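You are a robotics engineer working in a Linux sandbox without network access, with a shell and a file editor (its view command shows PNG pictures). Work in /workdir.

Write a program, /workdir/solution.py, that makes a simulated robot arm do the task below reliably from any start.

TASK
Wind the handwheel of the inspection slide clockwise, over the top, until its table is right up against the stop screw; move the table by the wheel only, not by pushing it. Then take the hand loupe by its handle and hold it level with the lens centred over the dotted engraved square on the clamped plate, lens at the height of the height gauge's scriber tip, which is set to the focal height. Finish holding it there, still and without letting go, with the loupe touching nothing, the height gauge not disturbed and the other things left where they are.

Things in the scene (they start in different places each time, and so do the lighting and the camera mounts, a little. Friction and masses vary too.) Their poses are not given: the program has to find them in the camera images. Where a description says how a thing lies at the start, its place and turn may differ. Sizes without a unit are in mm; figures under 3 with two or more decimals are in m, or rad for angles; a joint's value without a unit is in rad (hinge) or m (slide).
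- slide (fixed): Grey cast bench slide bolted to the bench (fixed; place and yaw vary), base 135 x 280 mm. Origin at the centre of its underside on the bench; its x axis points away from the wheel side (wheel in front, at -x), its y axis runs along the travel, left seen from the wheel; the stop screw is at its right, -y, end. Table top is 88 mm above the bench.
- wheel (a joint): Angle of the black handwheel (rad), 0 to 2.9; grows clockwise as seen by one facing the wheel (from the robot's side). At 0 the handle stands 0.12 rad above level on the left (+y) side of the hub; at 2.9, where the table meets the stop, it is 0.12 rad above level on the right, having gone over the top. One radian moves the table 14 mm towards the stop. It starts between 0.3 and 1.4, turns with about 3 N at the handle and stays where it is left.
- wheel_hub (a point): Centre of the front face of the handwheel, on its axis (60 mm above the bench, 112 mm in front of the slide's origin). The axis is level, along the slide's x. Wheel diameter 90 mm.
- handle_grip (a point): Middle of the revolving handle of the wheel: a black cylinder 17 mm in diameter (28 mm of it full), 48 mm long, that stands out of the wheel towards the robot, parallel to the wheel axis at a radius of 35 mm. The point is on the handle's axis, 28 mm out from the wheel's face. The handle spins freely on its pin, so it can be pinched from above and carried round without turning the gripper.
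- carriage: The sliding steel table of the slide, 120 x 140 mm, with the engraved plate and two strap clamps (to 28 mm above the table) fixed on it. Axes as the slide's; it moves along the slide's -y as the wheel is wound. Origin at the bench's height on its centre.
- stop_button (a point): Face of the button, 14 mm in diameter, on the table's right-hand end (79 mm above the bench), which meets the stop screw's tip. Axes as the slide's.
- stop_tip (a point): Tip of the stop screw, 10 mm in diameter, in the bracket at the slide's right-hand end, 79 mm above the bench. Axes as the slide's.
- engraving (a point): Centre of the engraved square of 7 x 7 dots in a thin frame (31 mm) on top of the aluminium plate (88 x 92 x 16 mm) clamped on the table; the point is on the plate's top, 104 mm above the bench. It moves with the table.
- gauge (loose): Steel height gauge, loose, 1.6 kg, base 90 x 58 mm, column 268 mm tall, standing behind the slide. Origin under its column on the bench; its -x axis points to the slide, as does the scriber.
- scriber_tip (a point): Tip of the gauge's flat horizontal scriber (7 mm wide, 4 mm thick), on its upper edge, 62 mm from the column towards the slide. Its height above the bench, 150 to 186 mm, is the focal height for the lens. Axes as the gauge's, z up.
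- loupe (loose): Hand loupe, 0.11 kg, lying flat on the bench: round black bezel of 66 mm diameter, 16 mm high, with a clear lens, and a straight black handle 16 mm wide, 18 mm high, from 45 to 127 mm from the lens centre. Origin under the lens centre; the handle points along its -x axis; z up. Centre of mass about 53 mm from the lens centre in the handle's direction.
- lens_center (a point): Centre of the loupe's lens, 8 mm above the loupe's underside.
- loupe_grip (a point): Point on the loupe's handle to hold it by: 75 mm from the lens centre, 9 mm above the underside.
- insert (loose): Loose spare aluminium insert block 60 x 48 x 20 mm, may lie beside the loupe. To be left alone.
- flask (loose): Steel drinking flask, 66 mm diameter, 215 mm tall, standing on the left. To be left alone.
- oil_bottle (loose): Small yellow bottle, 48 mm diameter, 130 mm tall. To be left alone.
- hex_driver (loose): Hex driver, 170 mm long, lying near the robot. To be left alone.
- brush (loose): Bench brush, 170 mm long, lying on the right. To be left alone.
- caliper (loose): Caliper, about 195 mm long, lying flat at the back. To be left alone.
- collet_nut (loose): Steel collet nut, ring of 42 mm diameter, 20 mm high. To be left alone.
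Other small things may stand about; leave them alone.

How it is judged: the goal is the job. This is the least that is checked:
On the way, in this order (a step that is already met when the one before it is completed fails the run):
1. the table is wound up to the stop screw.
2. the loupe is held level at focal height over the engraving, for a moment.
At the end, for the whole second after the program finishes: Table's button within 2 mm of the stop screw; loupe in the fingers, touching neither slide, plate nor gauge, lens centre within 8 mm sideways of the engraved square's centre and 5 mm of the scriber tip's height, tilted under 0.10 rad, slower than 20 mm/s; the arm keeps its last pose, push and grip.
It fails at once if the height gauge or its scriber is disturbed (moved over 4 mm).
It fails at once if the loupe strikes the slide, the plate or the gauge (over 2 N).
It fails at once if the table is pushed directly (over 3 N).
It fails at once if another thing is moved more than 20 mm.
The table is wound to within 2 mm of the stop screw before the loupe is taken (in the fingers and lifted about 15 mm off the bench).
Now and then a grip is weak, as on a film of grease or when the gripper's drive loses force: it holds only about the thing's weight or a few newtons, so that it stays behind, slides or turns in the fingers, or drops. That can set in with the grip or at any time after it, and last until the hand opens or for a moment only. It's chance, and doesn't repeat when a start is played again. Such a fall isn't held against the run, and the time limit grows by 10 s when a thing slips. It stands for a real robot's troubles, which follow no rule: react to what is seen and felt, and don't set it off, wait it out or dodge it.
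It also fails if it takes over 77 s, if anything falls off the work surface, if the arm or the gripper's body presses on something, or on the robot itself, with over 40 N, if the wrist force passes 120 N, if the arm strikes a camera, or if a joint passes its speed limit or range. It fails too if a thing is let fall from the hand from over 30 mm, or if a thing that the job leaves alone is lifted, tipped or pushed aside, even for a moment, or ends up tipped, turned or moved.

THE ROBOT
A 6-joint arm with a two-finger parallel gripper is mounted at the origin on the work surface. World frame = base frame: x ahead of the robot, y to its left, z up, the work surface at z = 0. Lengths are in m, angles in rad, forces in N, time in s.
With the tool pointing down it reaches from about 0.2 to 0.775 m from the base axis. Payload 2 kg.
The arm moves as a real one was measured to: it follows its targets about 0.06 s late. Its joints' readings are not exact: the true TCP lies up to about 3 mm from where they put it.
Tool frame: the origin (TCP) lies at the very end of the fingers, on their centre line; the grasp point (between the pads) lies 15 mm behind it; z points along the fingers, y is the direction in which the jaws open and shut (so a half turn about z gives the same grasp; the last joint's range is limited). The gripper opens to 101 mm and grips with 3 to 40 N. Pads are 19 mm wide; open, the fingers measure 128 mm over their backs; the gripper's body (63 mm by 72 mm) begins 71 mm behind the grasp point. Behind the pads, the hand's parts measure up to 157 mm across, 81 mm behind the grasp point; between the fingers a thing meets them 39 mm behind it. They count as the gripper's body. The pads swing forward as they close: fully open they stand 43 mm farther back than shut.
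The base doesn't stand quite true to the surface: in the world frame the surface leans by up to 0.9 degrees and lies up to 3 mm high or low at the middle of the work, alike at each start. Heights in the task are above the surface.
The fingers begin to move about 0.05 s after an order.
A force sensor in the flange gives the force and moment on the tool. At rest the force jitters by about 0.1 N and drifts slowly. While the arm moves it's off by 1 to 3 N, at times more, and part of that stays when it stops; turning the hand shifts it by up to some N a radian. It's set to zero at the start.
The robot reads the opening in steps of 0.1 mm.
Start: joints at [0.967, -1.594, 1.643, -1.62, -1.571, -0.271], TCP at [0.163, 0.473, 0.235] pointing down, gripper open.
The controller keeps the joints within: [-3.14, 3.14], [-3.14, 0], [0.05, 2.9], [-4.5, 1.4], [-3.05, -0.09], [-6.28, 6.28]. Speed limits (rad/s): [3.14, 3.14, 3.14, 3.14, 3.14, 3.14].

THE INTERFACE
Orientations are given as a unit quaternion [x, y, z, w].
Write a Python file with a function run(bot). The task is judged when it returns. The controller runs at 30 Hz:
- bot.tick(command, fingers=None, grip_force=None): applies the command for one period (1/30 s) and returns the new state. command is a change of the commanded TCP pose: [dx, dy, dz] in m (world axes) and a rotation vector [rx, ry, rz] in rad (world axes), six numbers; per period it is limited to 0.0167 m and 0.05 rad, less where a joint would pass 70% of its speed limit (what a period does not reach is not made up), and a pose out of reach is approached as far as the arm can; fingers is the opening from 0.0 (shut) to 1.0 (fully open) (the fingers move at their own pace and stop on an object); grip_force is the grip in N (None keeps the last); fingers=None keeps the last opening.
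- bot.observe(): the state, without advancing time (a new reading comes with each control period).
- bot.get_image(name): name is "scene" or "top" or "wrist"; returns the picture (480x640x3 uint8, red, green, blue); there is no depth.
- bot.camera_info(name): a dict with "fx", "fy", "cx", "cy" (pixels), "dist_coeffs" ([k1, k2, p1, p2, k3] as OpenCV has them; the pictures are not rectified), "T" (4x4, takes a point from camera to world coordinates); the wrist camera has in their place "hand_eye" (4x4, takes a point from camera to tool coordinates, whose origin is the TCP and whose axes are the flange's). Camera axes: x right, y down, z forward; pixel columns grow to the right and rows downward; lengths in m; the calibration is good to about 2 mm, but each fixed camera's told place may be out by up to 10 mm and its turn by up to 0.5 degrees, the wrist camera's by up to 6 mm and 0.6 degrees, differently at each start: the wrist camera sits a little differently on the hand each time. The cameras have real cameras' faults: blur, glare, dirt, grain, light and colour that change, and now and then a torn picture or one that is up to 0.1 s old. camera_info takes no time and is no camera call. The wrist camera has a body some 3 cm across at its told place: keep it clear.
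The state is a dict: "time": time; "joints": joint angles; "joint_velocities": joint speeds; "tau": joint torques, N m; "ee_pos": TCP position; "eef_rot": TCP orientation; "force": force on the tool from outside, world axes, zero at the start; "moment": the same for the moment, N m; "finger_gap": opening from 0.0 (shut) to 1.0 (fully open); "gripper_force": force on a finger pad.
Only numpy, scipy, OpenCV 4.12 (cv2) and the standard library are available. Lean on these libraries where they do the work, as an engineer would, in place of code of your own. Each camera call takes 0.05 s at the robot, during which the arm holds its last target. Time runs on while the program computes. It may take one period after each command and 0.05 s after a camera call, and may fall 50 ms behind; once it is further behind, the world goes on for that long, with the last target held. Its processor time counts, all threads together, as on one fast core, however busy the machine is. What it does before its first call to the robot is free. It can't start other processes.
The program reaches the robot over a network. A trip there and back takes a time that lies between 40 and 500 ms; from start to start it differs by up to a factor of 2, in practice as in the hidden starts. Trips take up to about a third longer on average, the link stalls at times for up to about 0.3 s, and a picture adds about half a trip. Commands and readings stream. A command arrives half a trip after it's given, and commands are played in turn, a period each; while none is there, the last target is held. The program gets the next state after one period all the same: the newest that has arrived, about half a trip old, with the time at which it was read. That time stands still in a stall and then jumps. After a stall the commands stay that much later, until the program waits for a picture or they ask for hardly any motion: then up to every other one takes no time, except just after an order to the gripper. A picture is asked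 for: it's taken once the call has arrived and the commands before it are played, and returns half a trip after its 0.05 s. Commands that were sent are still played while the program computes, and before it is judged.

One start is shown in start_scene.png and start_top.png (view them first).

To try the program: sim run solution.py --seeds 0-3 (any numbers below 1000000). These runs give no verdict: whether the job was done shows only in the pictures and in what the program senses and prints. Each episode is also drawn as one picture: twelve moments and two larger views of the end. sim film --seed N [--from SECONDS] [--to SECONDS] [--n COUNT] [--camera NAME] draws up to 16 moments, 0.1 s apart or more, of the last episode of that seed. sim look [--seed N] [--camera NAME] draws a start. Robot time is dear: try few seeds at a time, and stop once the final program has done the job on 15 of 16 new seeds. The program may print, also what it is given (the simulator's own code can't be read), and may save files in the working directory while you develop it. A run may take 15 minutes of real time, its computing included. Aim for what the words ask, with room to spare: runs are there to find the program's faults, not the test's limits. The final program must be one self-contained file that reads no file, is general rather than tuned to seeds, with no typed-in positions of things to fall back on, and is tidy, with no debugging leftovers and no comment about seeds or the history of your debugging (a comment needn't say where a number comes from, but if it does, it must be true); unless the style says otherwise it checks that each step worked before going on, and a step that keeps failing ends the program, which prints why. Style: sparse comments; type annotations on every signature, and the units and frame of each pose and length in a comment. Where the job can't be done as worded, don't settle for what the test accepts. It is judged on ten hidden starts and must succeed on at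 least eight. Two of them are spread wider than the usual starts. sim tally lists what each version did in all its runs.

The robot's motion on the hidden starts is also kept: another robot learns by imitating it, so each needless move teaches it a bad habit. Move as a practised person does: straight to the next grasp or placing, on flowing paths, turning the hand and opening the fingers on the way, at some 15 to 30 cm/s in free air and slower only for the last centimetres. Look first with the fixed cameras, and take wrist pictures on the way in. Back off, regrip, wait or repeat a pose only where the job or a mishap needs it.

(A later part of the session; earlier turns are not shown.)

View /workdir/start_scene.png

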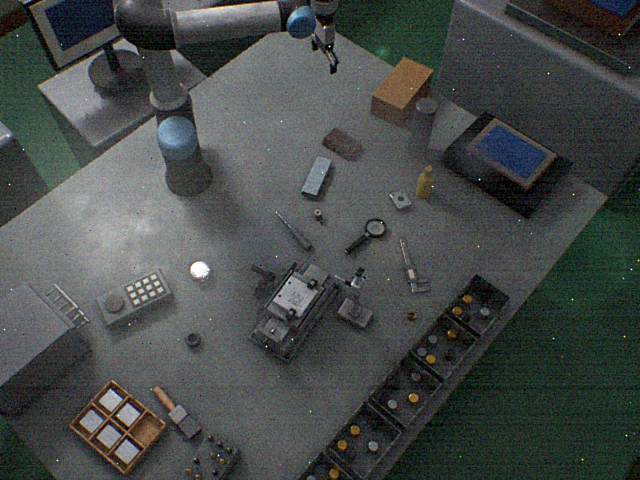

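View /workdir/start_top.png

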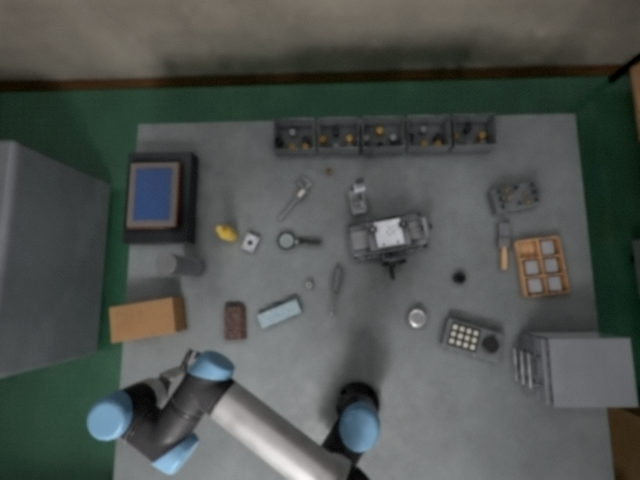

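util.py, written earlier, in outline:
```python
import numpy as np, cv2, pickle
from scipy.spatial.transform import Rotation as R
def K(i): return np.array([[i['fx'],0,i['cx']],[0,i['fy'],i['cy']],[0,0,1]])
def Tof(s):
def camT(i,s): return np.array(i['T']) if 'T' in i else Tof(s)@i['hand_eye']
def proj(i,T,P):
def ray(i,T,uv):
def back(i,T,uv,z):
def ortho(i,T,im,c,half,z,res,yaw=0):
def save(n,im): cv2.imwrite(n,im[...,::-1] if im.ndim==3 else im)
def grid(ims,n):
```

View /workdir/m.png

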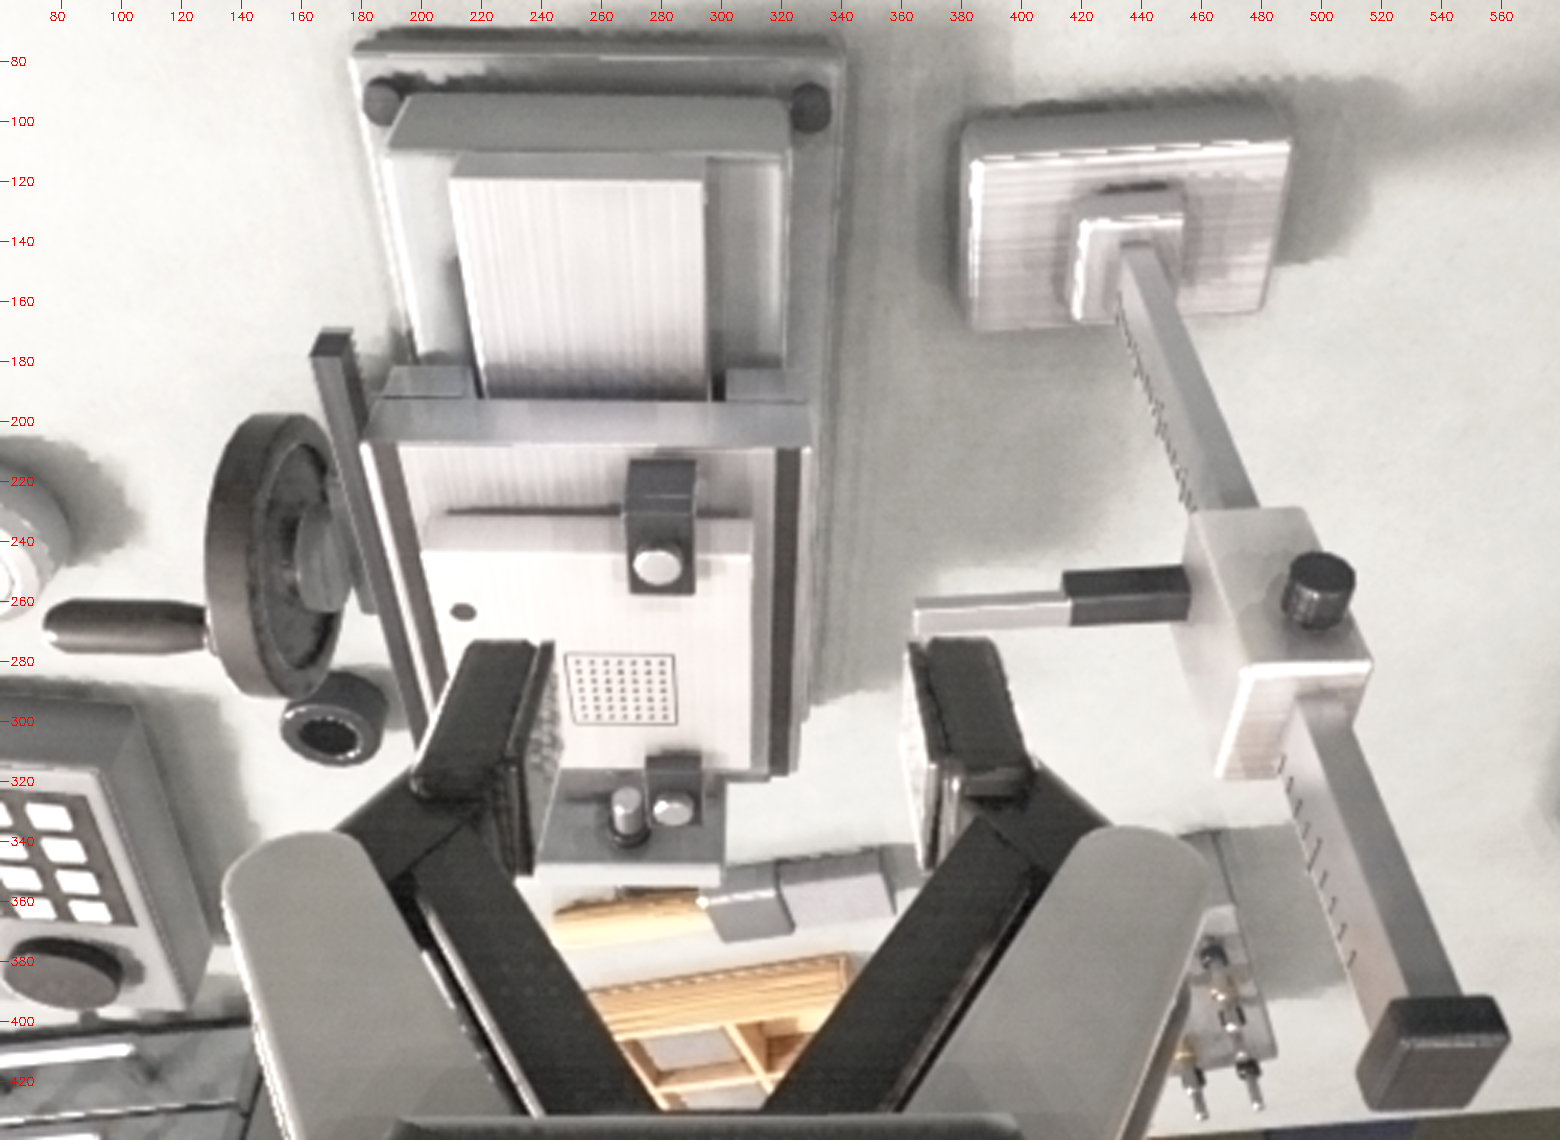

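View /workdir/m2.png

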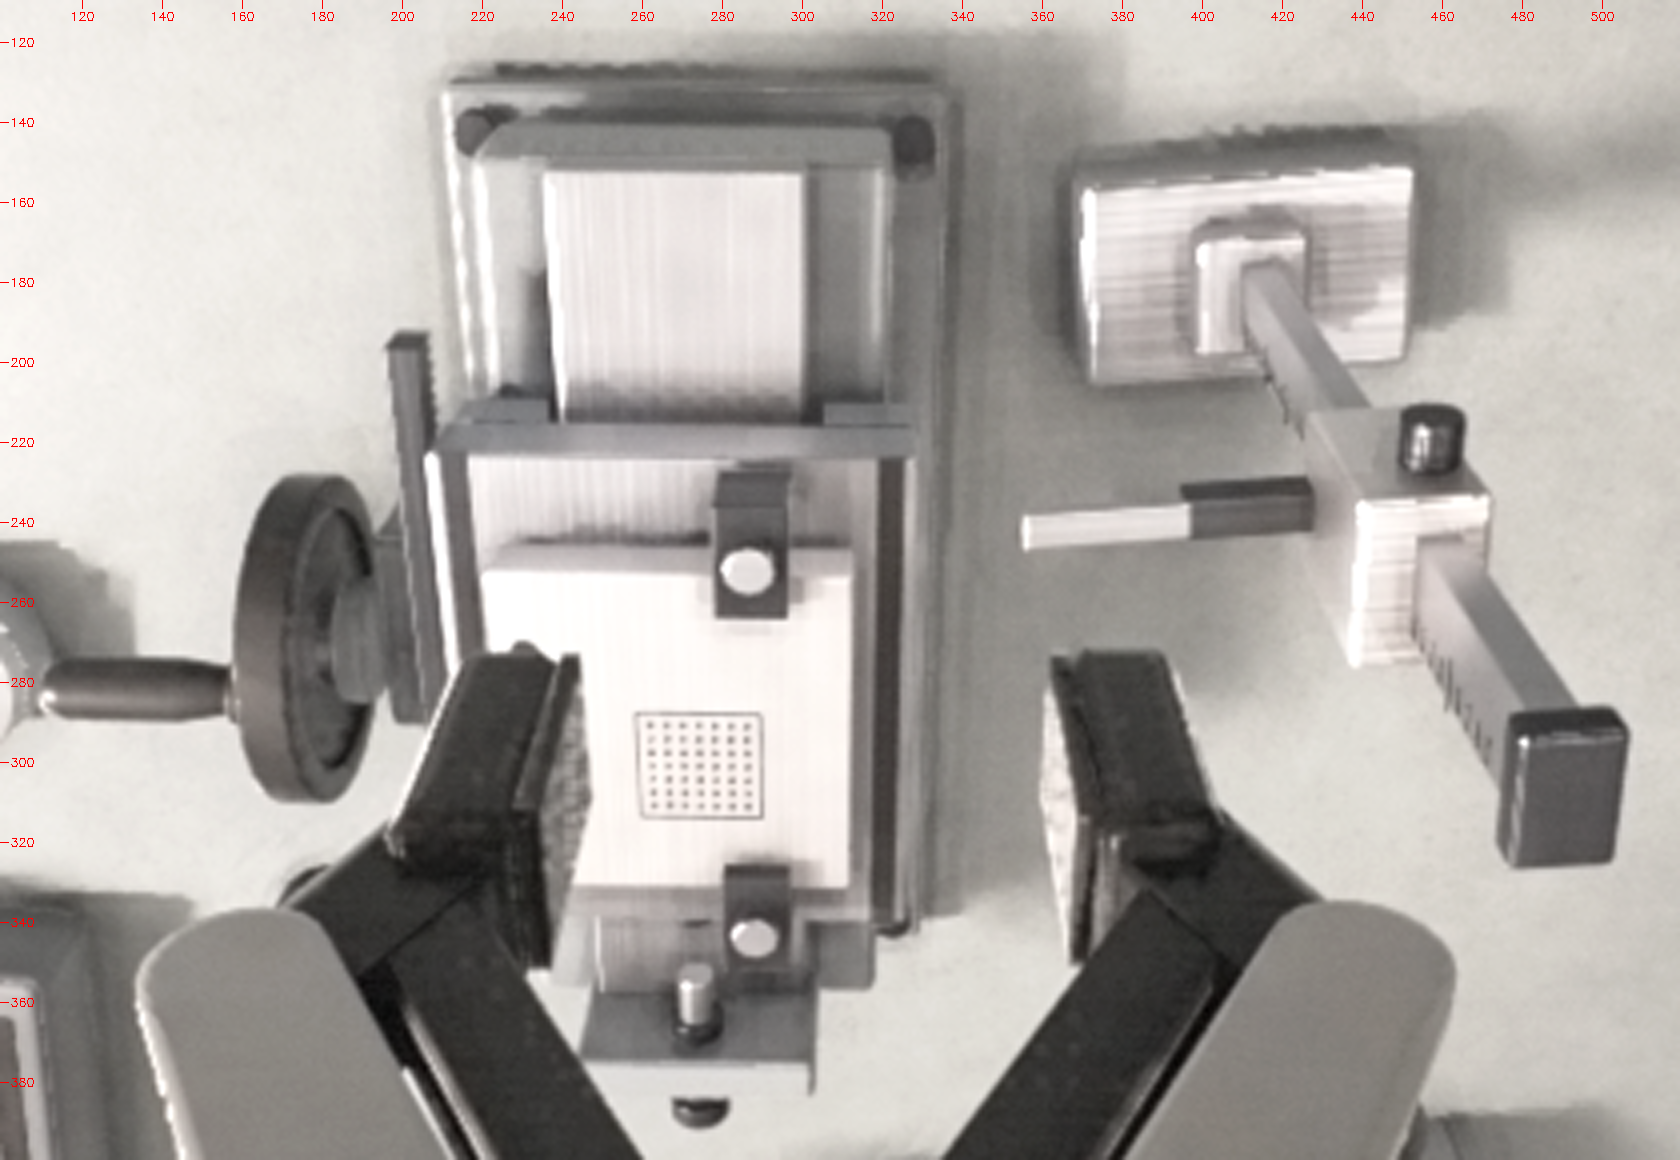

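```bash
cd /workdir; python3 -c "
from util import *
D=pickle.load(open('d/ex1.pkl','rb'))
save('m.png',zoom(D['im'][8][1],100,0,500,300,4))
save('m2.png',zoom(D['im'][12][1],80,0,570,360,3.5))
save('m3.png',zoom(D['im'][11][1],30,0,430,340,4))
save('m4.png',zoom(D['im'][10][1],70,0,520,340,3.5))"
```

View /workdir/m.png

View /workdir/m2.png

View /workdir/m3.png

View /workdir/m4.png

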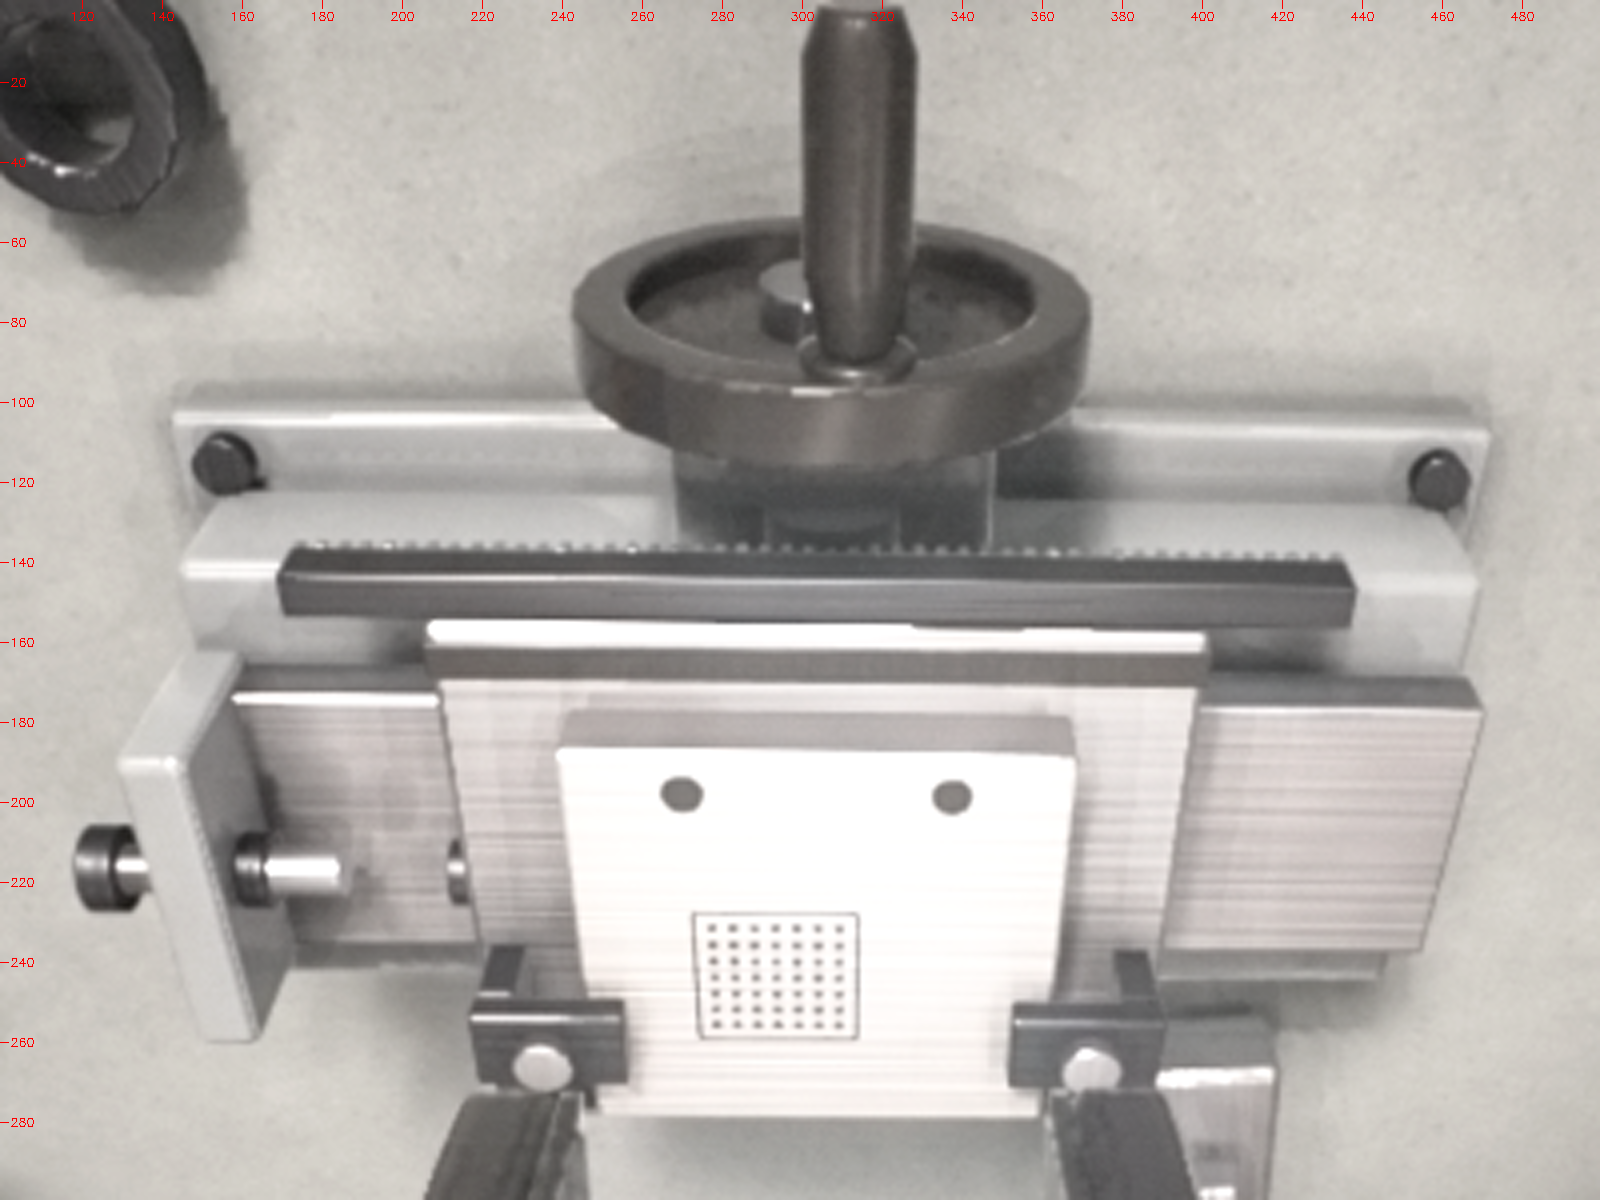

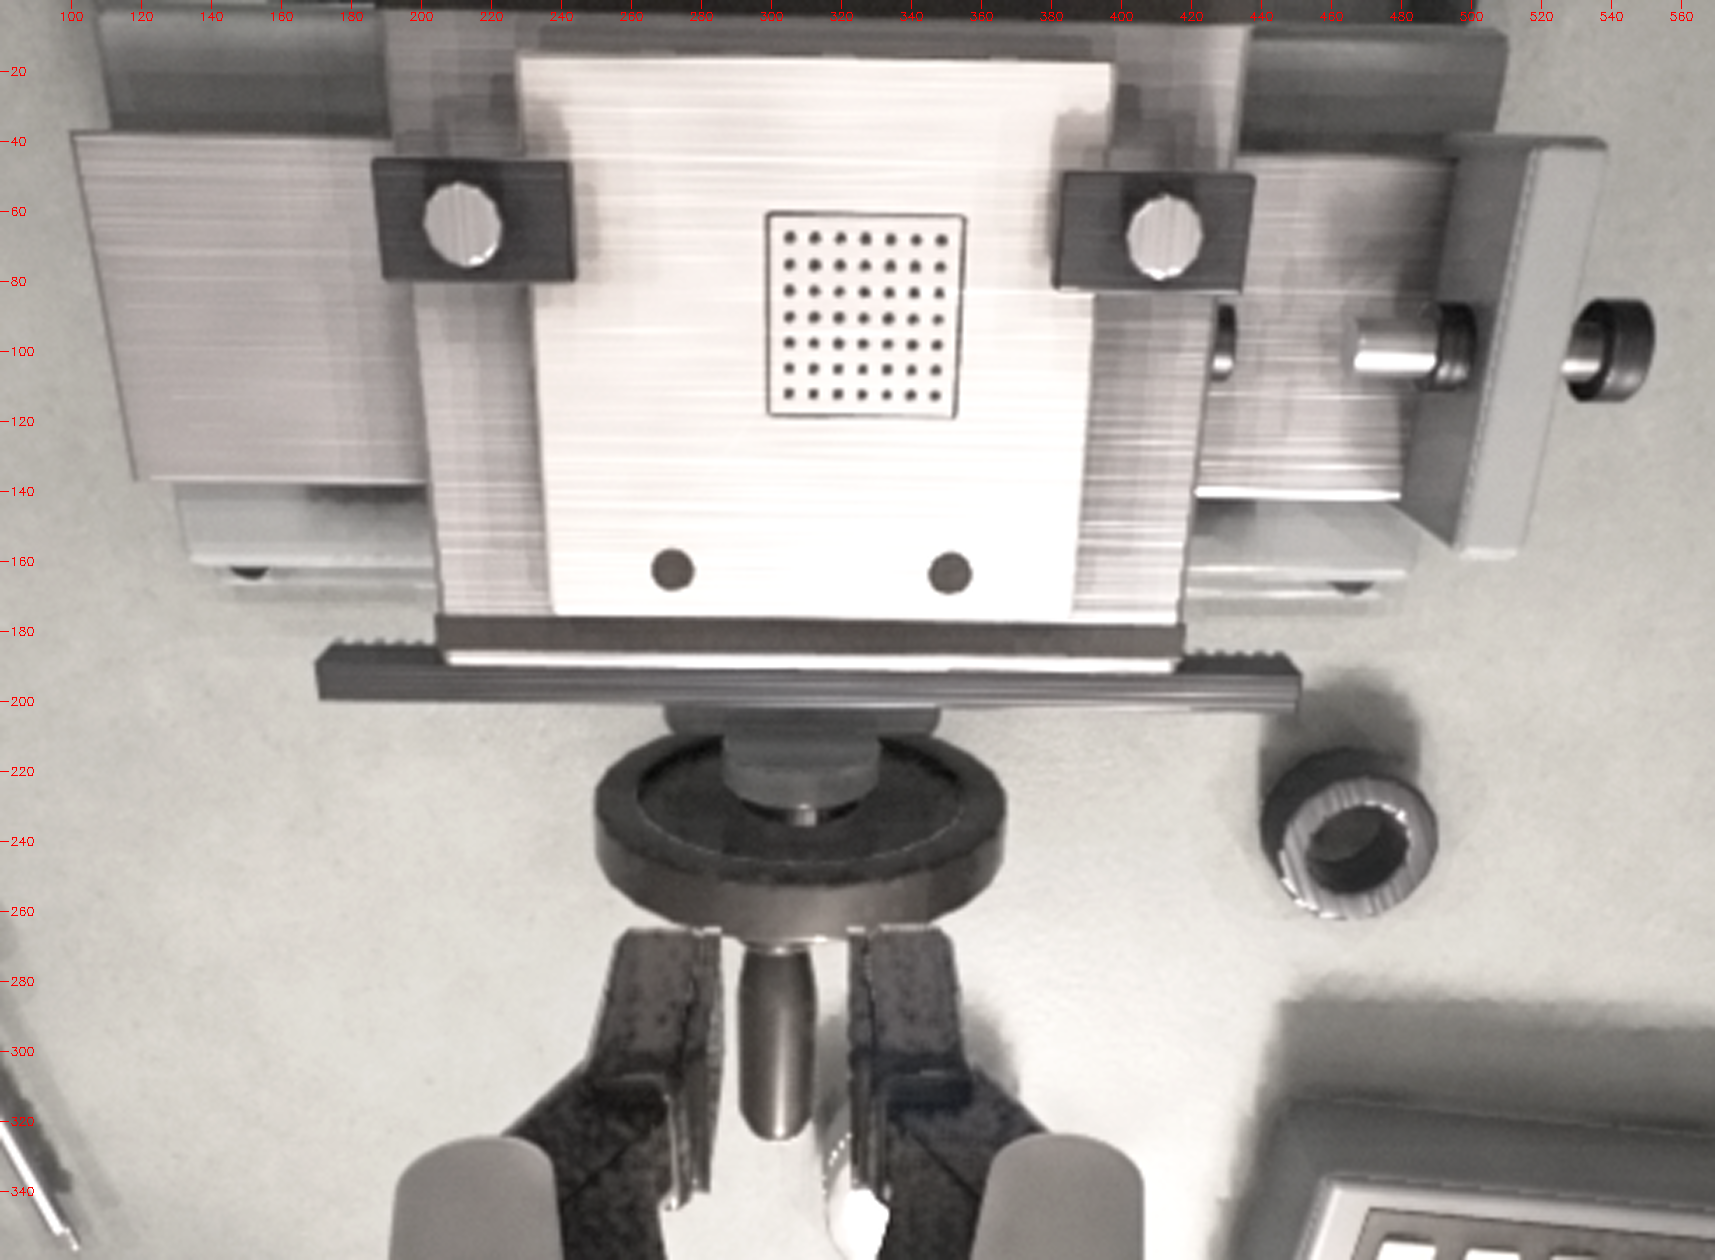

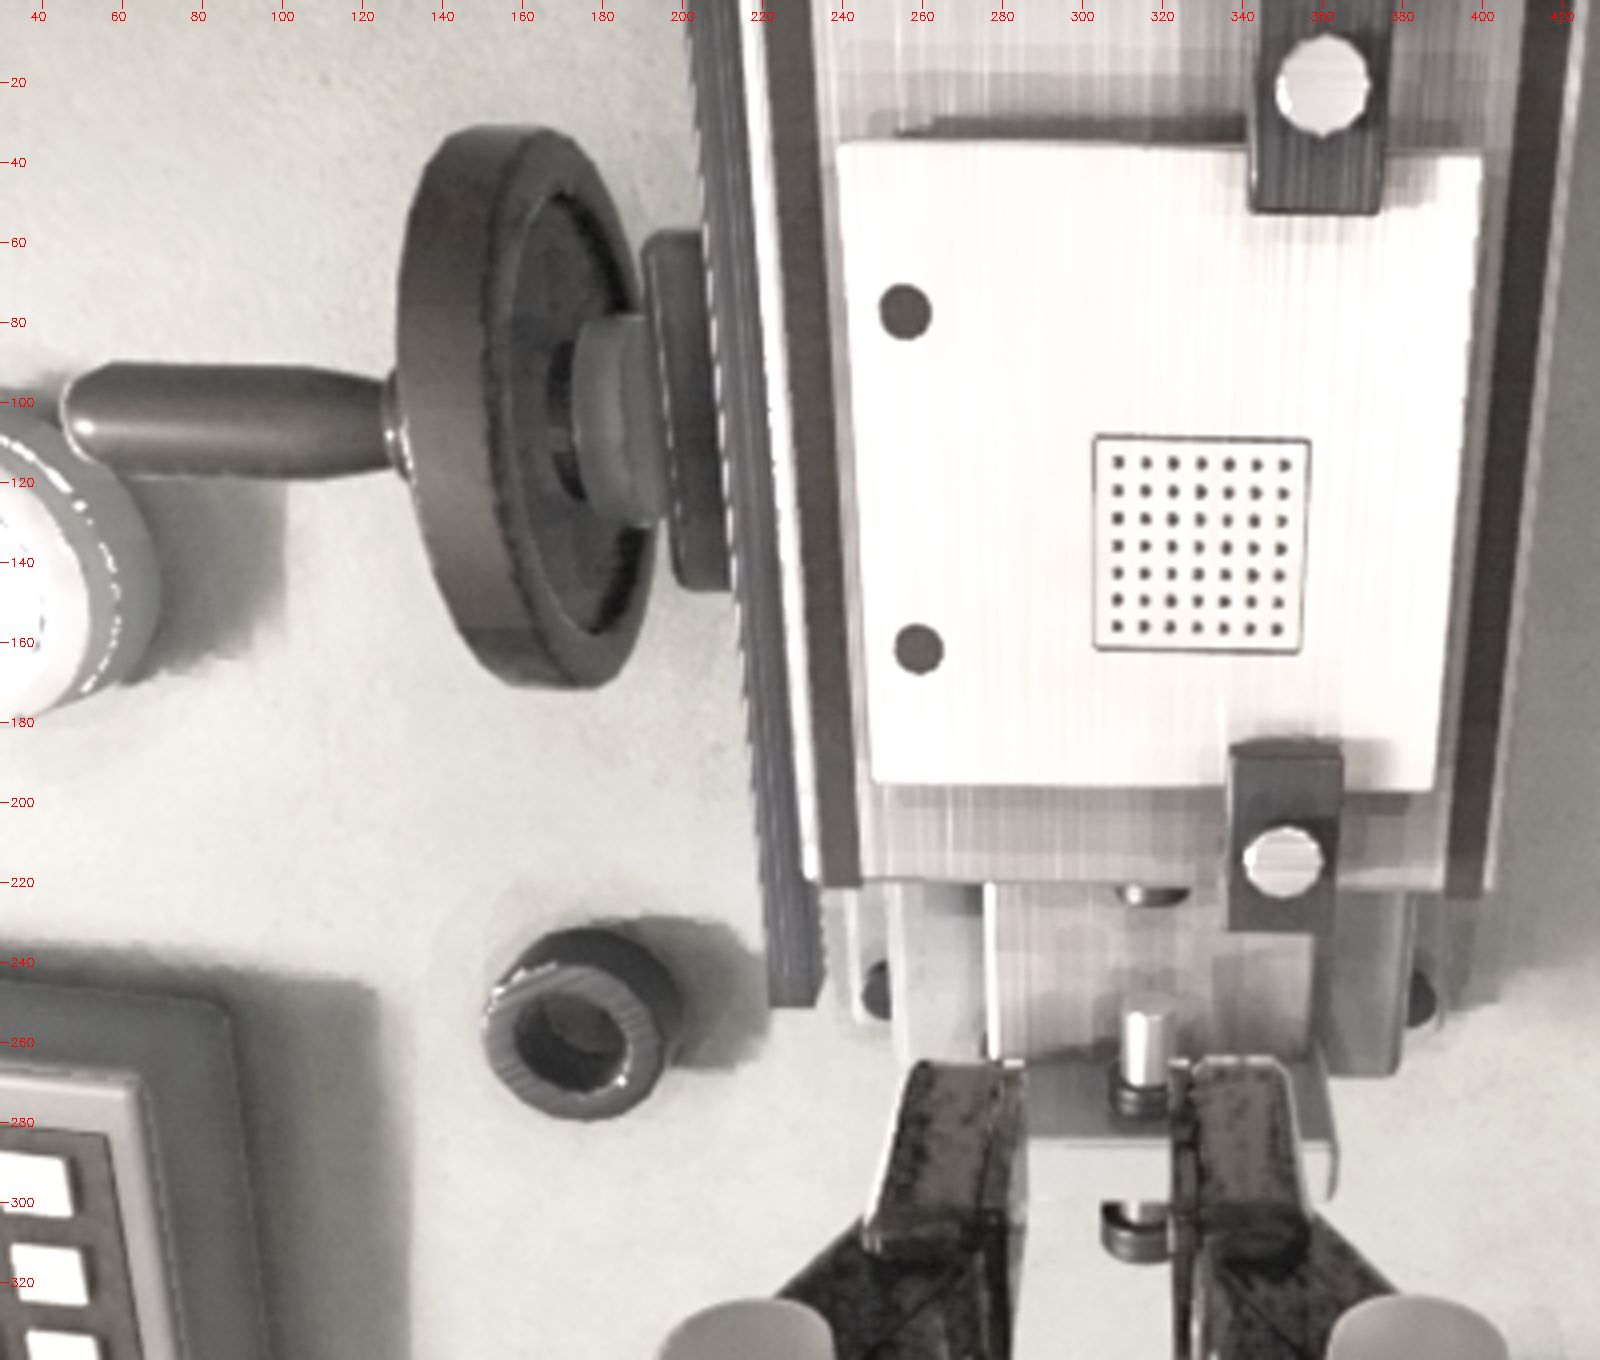

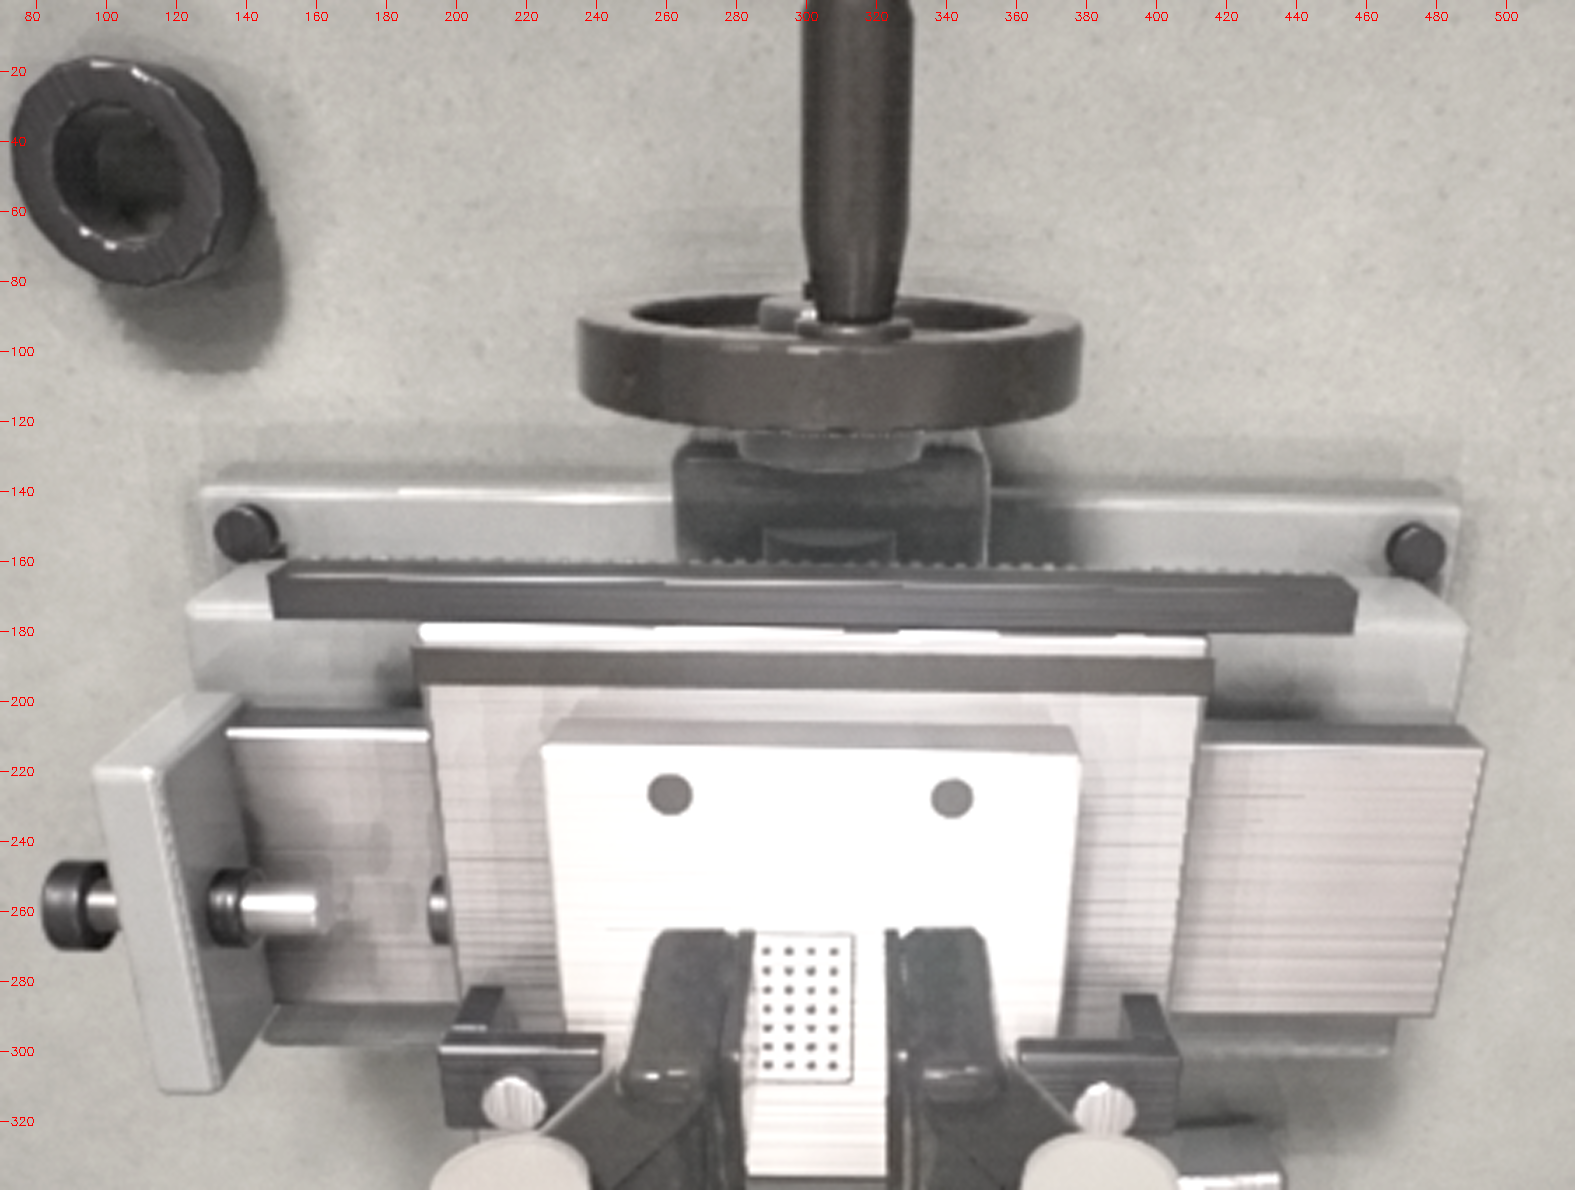

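```bash
cd /workdir; cat > tri.py <<'E'
from util import *
from scipy.optimize import least_squares
D=pickle.load(open('d/ex1.pkl','rb'));I=D['info']['wrist']
Z={5:(60,60,3),4:(100,110,4),8:(100,0,4),12:(80,0,3.5),11:(30,0,4),10:(70,0,3.5)}
C={
'holeL':{8:(952,797),12:(672,569),11:(905,311),10:(952,798),5:(463,611)},
'holeR':{8:(682,794),12:(950,573),11:(919,649),10:(670,794)},
'eFL':{8:(858,914),12:(768,415),11:(1094,436),5:(565,653),4:(635,713)},
'eFR':{8:(694,913),12:(955,418),11:(1095,649),5:(573,724),4:(641,817)},
'eBL':{8:(857,1038),12:(767,212),11:(1310,440),5:(674,654),4:(762,714),10:(851,1081)},
'eBR':{8:(700,1038),12:(965,215),11:(1300,652),5:(677,724),4:(762,818)},
'pFL':{8:(1076,757),12:(554,614),11:(838,143),10:(1081,755),5:(421,551),4:(482,570)},
'pFR':{8:(557,747),12:(1071,622),11:(874,783),10:(542,744)},
'pBL':{8:(1038,1117),12:(519,57),11:(1481,155),5:(751,553),4:(851,574)},
'pBR':{12:(1112,63),11:(1432,791),5:(750,769),4:(848,887)},
'rackBL':{8:(1352,628),10:(1354,633),12:(316,664),5:(348,343),4:(426,347)},
'rackFL':{8:(1356,590),10:(1358,594),12:(320,699),5:(311,343),4:(388,347)},
'rackBR':{8:(284,614),10:(275,618),12:(1302,675),11:(815,1006)},
'rackFR':{8:(278,575),10:(270,577),12:(1297,712),11:(770,1006)},
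'rackFLlow':{8:(1342,560),10:(1343,576),5:(321,328)},
'slotF_FL':{8:(1209,646),10:(1214,658),12:(437,649),11:None},
'slotF_BL':{8:(1207,688),10:(1212,696),12:(436,614),5:(398,445),4:(468,458)},
'slotF_FR':{8:(425,644),10:(413,646),12:(1184,659),11:(822,887)},
'slotF_BR':{8:(428,679),10:(416,685),12:(1186,624),11:(862,887)},
'slotB_FR':{11:(1446,897),5:(770,776)},'slotB_BR':{11:(1482,898),5:(789,776)},
'slotB_FL':{5:(775,448),4:(879,458)},'slotB_BL':{5:(801,448),4:(904,458)},
'tFL':{8:(1204,633),10:(1207,637),5:(361,442),4:(425,453)},
'tBL':{5:(812,448),4:(916,458)},'tFLlow':{5:(374,399),4:(441,424)},
'boltL':{8:(1091,1070),12:(463,224),11:(1323,85),10:(1105,1108),5:(657,566),4:(747,571)},
'boltR':{8:(542,1068),12:(1164,236),11:(1283,861),10:(514,1103),5:(673,810),4:(754,938)},
'clL_FR':{12:(575,281),11:(1252,213),5:(630,594),4:(717,618),8:(1013,1018)},
'clL_BR':{12:(572,161),11:(1379,214),5:(694,595),4:(787,618),8:(1010,1086)},
'clL_FL':{12:(384,280),8:(1165,1020),10:(1181,1058),5:(626,500)},
'clL_BL':{12:(373,158),5:(696,500)},
'clR_FR':{12:(1243,293),11:(1229,931),8:(471,1015),10:(439,1048)},
'clR_FL':{12:(1054,288),11:(1230,755),8:(625,1016),10:(603,1050)},
'clR_BL':{12:(1064,171),11:(1342,757),8:(627,1083)},
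'wayFL':{8:(1483,711),10:(1486,747),12:(135,479),5:(450,178),4:(544,172)},
'wayBL':{8:(1421,951),10:(1435,1016),12:(73,133),5:(704,181),4:(803,174)},
'wayFLlow':{8:(1468,678),10:(1467,726),5:(459,153)},
'bedFL':{8:(1478,580),10:(1467,630),12:(190,563),5:(385,150),4:(474,158)},
'bedBL':{5:(792,156),4:(893,163)},
'bedFR':{8:(182,570),10:(187,608),12:(1408,578)},
'baseFL':{8:(1490,432),10:(1461,508),5:(350,52),4:(441,92)},
'baseBL':{5:(846,60),4:(951,97)},
'baseFR':{8:(172,412),10:(200,489)},
'scrFL':{8:(1440,484),10:(1418,554),5:(381,103),4:(475,134)},
'scrFR':{8:(223,467),10:(243,535)},'scrBL':{5:(811,111),4:(913,142)},
'brFR':{8:(120,762),10:(94,770),12:(1517,555)},'brFL':{8:(182,762),10:(158,770),12:(1457,555)},
'brBR':{8:(208,1041),10:(163,1092),12:(1607,146)},
'tip':{8:(340,868),10:(320,906),12:(1356,347),11:(1148,1010)},
'knob':{8:(106,868),10:(77,905),12:(1615,350)},
'hEnd':{8:(862,8),12:(777,1122),11:(78,412),5:(55,627),4:(52,692)},
'hsF':{10:(680,455),11:(648,590)},'hsFL':{10:(985,455),11:(648,235)},
'g_tipL':{5:(914,611),4:(1021,517)},'g_tipR':{5:(916,634),4:(1023,550)},
'g_holdFL':{5:(1070,595),4:(1188,499)},'g_holdFR':{5:(1072,627),4:(1191,539)},'g_holdBL':{5:(1188,591),4:(1312,494)},'g_holdFLlow':{5:(1062,571),4:(1181,484)},
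'g_slFL':{5:(1240,667),4:(1357,501)},'g_slBL':{5:(1372,661),4:(1490,496)},'g_slFR':{5:(1216,778),4:(1349,665)},'g_slFLlow':{5:(1194,510),4:(1309,411)},'g_slBLlow':{5:(1304,507),4:(1420,408)},
'g_capFL':{5:(1402,1043),4:(1517,733)},'g_capBL':{5:(1510,1038),4:(1629,728)},'g_capFR':{5:(1370,1110),4:(1505,867)},'g_capBR':{5:(1467,1106),4:(1613,862)},'g_capFLlow':{5:(1390,999),4:(1509,711)},
'g_baseFL':{5:(972,160),4:(1083,186)},'g_baseBL':{5:(1291,143),4:(1413,167)},'g_baseFR':{5:(972,331),4:(1088,385)},'g_baseBR':{5:(1263,312),4:(1405,359)},
'g_knob':{5:(1322,577),4:(1433,422)},
'g_colFL':{5:(1121,246),4:(1241,264)},'g_colBL':{5:(1160,244),4:(1284,262)},'g_colFLhi':{5:(1294,702),4:(1419,539)},'g_colBLhi':{5:(1345,700),4:(1484,537)},
'g_ftFL':{5:(1082,224),4:(1197,241)},'g_ftBL':{5:(1184,219),4:(1306,236)},'g_ftFR':{5:(1075,320),4:(1196,353)},
}
obs={n:[(v,np.array(Z[v][:2])+(np.array(p)+.5)/Z[v][2]-.5) for v,p in o.items() if p] for n,o in C.items()}
def se3(x):
    T=np.eye(4);T[:3,:3]=R.from_rotvec(x[3:6]).as_matrix();T[:3,3]=x[:3];return T
def cams(x): return {v:Tof(D['im'][v][2])@se3(x)@I['hand_eye'] for v in Z}
def tri(o,T):
    A=0;b=0
    for v,p in o:
        d=ray(I,T[v],p)[0];d/=np.linalg.norm(d);M=np.eye(3)-np.outer(d,d);A=A+M;b=b+M@T[v][:3,3]
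    return np.linalg.solve(A,b)
def res(x):
    T=cams(x);r=[x[:3]/.004,x[3:]/.008]
    for n,o in obs.items():
        if len(o)<3: continue
        P=tri(o,T);r+=[(proj(I,T[v],P)-p)/.4 for v,p in o]
    return np.concatenate(r)
s=least_squares(res,np.zeros(6),loss='soft_l1',x_scale=.001);print(s.x,np.median(abs(s.fun))*.4)
T=cams(s.x);P={n:tri(o,T) for n,o in obs.items()}
c=np.mean([P[k] for k in('pFL','pFR','pBL','pBR')],0)
ey=P['pFL']+P['pBL']-P['pFR']-P['pBR']+P['rackBL']-P['rackBR'];ey/=np.linalg.norm(ey)
ex=P['pBL']+P['pBR']-P['pFL']-P['pFR'];ex-=ey*(ex@ey);ex/=np.linalg.norm(ex);M=np.c_[ex,ey,np.cross(ex,ey)];print(c,M)
for n in P: print(n,np.round((P[n]-c)@M*1e3+[0,0,104],1),round(max(np.linalg.norm(proj(I,T[v],P[n])-p) for v,p in obs[n]),1))
E
python3 tri.py
```

```text
[ 0.0036 -0.0008 -0.0009 -0.0049  0.0033 -0.0096] 0.5047867746300767
[ 0.5371 -0.2225  0.105 ] [[ 0.983   0.1832  0.0135]
 [-0.1833  0.9831  0.0042]
 [-0.0125 -0.0066  0.9999]]
holeL [-36.1  24.4 104.9] 1.2
holeR [-35.9 -24.3 105.5] 0.9
eFL [ -9.2   7.7 105. ] 1.2
eFR [ -9.1 -23.6 105.1] 1.5
eBL [ 22.4   7.9 105.4] 1.5
eBR [ 22.4 -23.6 105.2] 1.7
pFL [-44.3  46.1 104. ] 1.7
pFR [-44.3 -46.2 104. ] 0.8
pBL [ 44.1  46.4 104.7] 1.9
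pBR [ 44.5 -46.3 103.3] 1.2
rackBL [-59.2  97.   83.4] 3.1
rackFL [-67.3  96.8  83.7] 2.8
rackBR [-59.7 -95.7  84.8] 0.5
rackFR [-67.4 -95.5  85.1] 1.0
rackFLlow [-67.6  96.6  73.9] 1.2
slotF_FL [-56.4  71.2  87.7] 0.9
slotF_BL [-49.2  70.8  89.6] 1.5
slotF_FR [-56.  -70.8  88.5] 1.2
slotF_BR [-49.  -70.7  89. ] 1.0
slotB_FR [ 51.2 -72.1  86.3] 1.2
slotB_BR [ 57.6 -72.3  86.2] 1.1
slotB_FL [50.4 70.1 88.1] 1.2
slotB_BL [56.9 70.1 88.1] 0.7
tFL [-59.5  69.8  87. ] 0.8
tBL [59.8 70.1 88.1] 0.7
tFLlow [-60.5  69.2  66.5] 0.8
boltL [ 20.   53.8 117.1] 1.3
boltR [ 20.6 -53.6 115.8] 2.3
clL_FR [ 11.9  38.1 111.2] 1.3
clL_BR [ 29.1  38.3 111.8] 2.0
clL_FL [ 12.4  68.8 110.4] 2.2
clL_BL [ 29.3  69.  108.2] 0.2
clR_FR [ 12.4 -67.7 111.9] 1.1
clR_FL [ 11.9 -37.8 112.3] 1.5
clR_BL [ 29.  -38.2 113.2] 1.2
wayFL [-30.3 134.2  65.2] 1.1
wayBL [ 31.8 134.7  66.5] 1.0
wayFLlow [-30.4 134.8  52.6] 0.9
bedFL [-50.2 133.1  48.5] 1.1
bedBL [ 53.7 132.6  47.1] 0.8
bedFR [ -49.2 -127.5   48.4] 1.0
baseFL [-65.7 142.4  10.4] 1.9
baseBL [ 69.9 140.7   4.2] 1.3
baseFR [ -64.7 -137.6    9.5] 0.3
scrFL [-56.9 132.   17.4] 2.0
scrFR [ -57.3 -125.6   19.8] 0.3
scrBL [ 59.8 131.   16. ] 0.8
brFR [ -33.1 -129.6   92.7] 0.8
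brFL [ -33.3 -118.2   92.8] 0.9
brBR [  35.  -128.7   95.5] 0.8
tip [  0.8 -97.8  80.3] 1.1
knob [   1.7 -145.9   79.7] 0.7
hEnd [-160.3    6.3   93.9] 4.5
hsF [-86.4 -24.2  70.3] 0.1
hsFL [-84.4  31.5  56.2] 0.0
g_tipL [ 76.9  92.9 170.9] 0.4
g_tipR [ 77.9  85.5 170.3] 0.1
g_holdFL [109.3  96.4 169.6] 0.9
g_holdFR [110.6  88.6 171.1] 0.6
g_holdBL [133.7  97.8 169.6] 1.0
g_holdFLlow [109.1  96.5 162.5] 1.1
g_slFL [131.7 111.3 202.9] 1.2
g_slBL [155.7 112.3 202.3] 0.8
g_slFR [135.4  78.2 202.3] 0.3
g_slFLlow [133.9 111.4 160. ] 0.7
g_slBLlow [156.3 112.4 160.1] 0.2
g_capFL [137.1 106.6 271.3] 0.6
g_capBL [153.  107.2 270.8] 1.1
g_capFR [140.1  83.2 270.5] 0.2
g_capBR [155.9  83.8 270.1] 0.8
g_capFLlow [138.4 105.8 264.1] 0.9
g_baseFL [104.5 122.2  25.9] 1.2
g_baseBL [192.7 128.3  24.4] 1.4
g_baseFR [110.6  65.9  24.6] 0.3
g_baseBR [198.   75.5  26.7] 0.7
g_knob [148.  121.  189.7] 0.9
g_colFL [144.5 107.3  45.3] 0.9
g_colBL [155.7 107.7  44.4] 1.3
g_colFLhi [142.5 105.5 206.2] 1.5
g_colBLhi [153.3 105.4 205.4] 3.4
g_ftFL [133.  112.8  43.6] 0.7
g_ftBL [161.4 114.   42. ] 1.1
g_ftFR [135.9  82.4  43.7] 0.3
```

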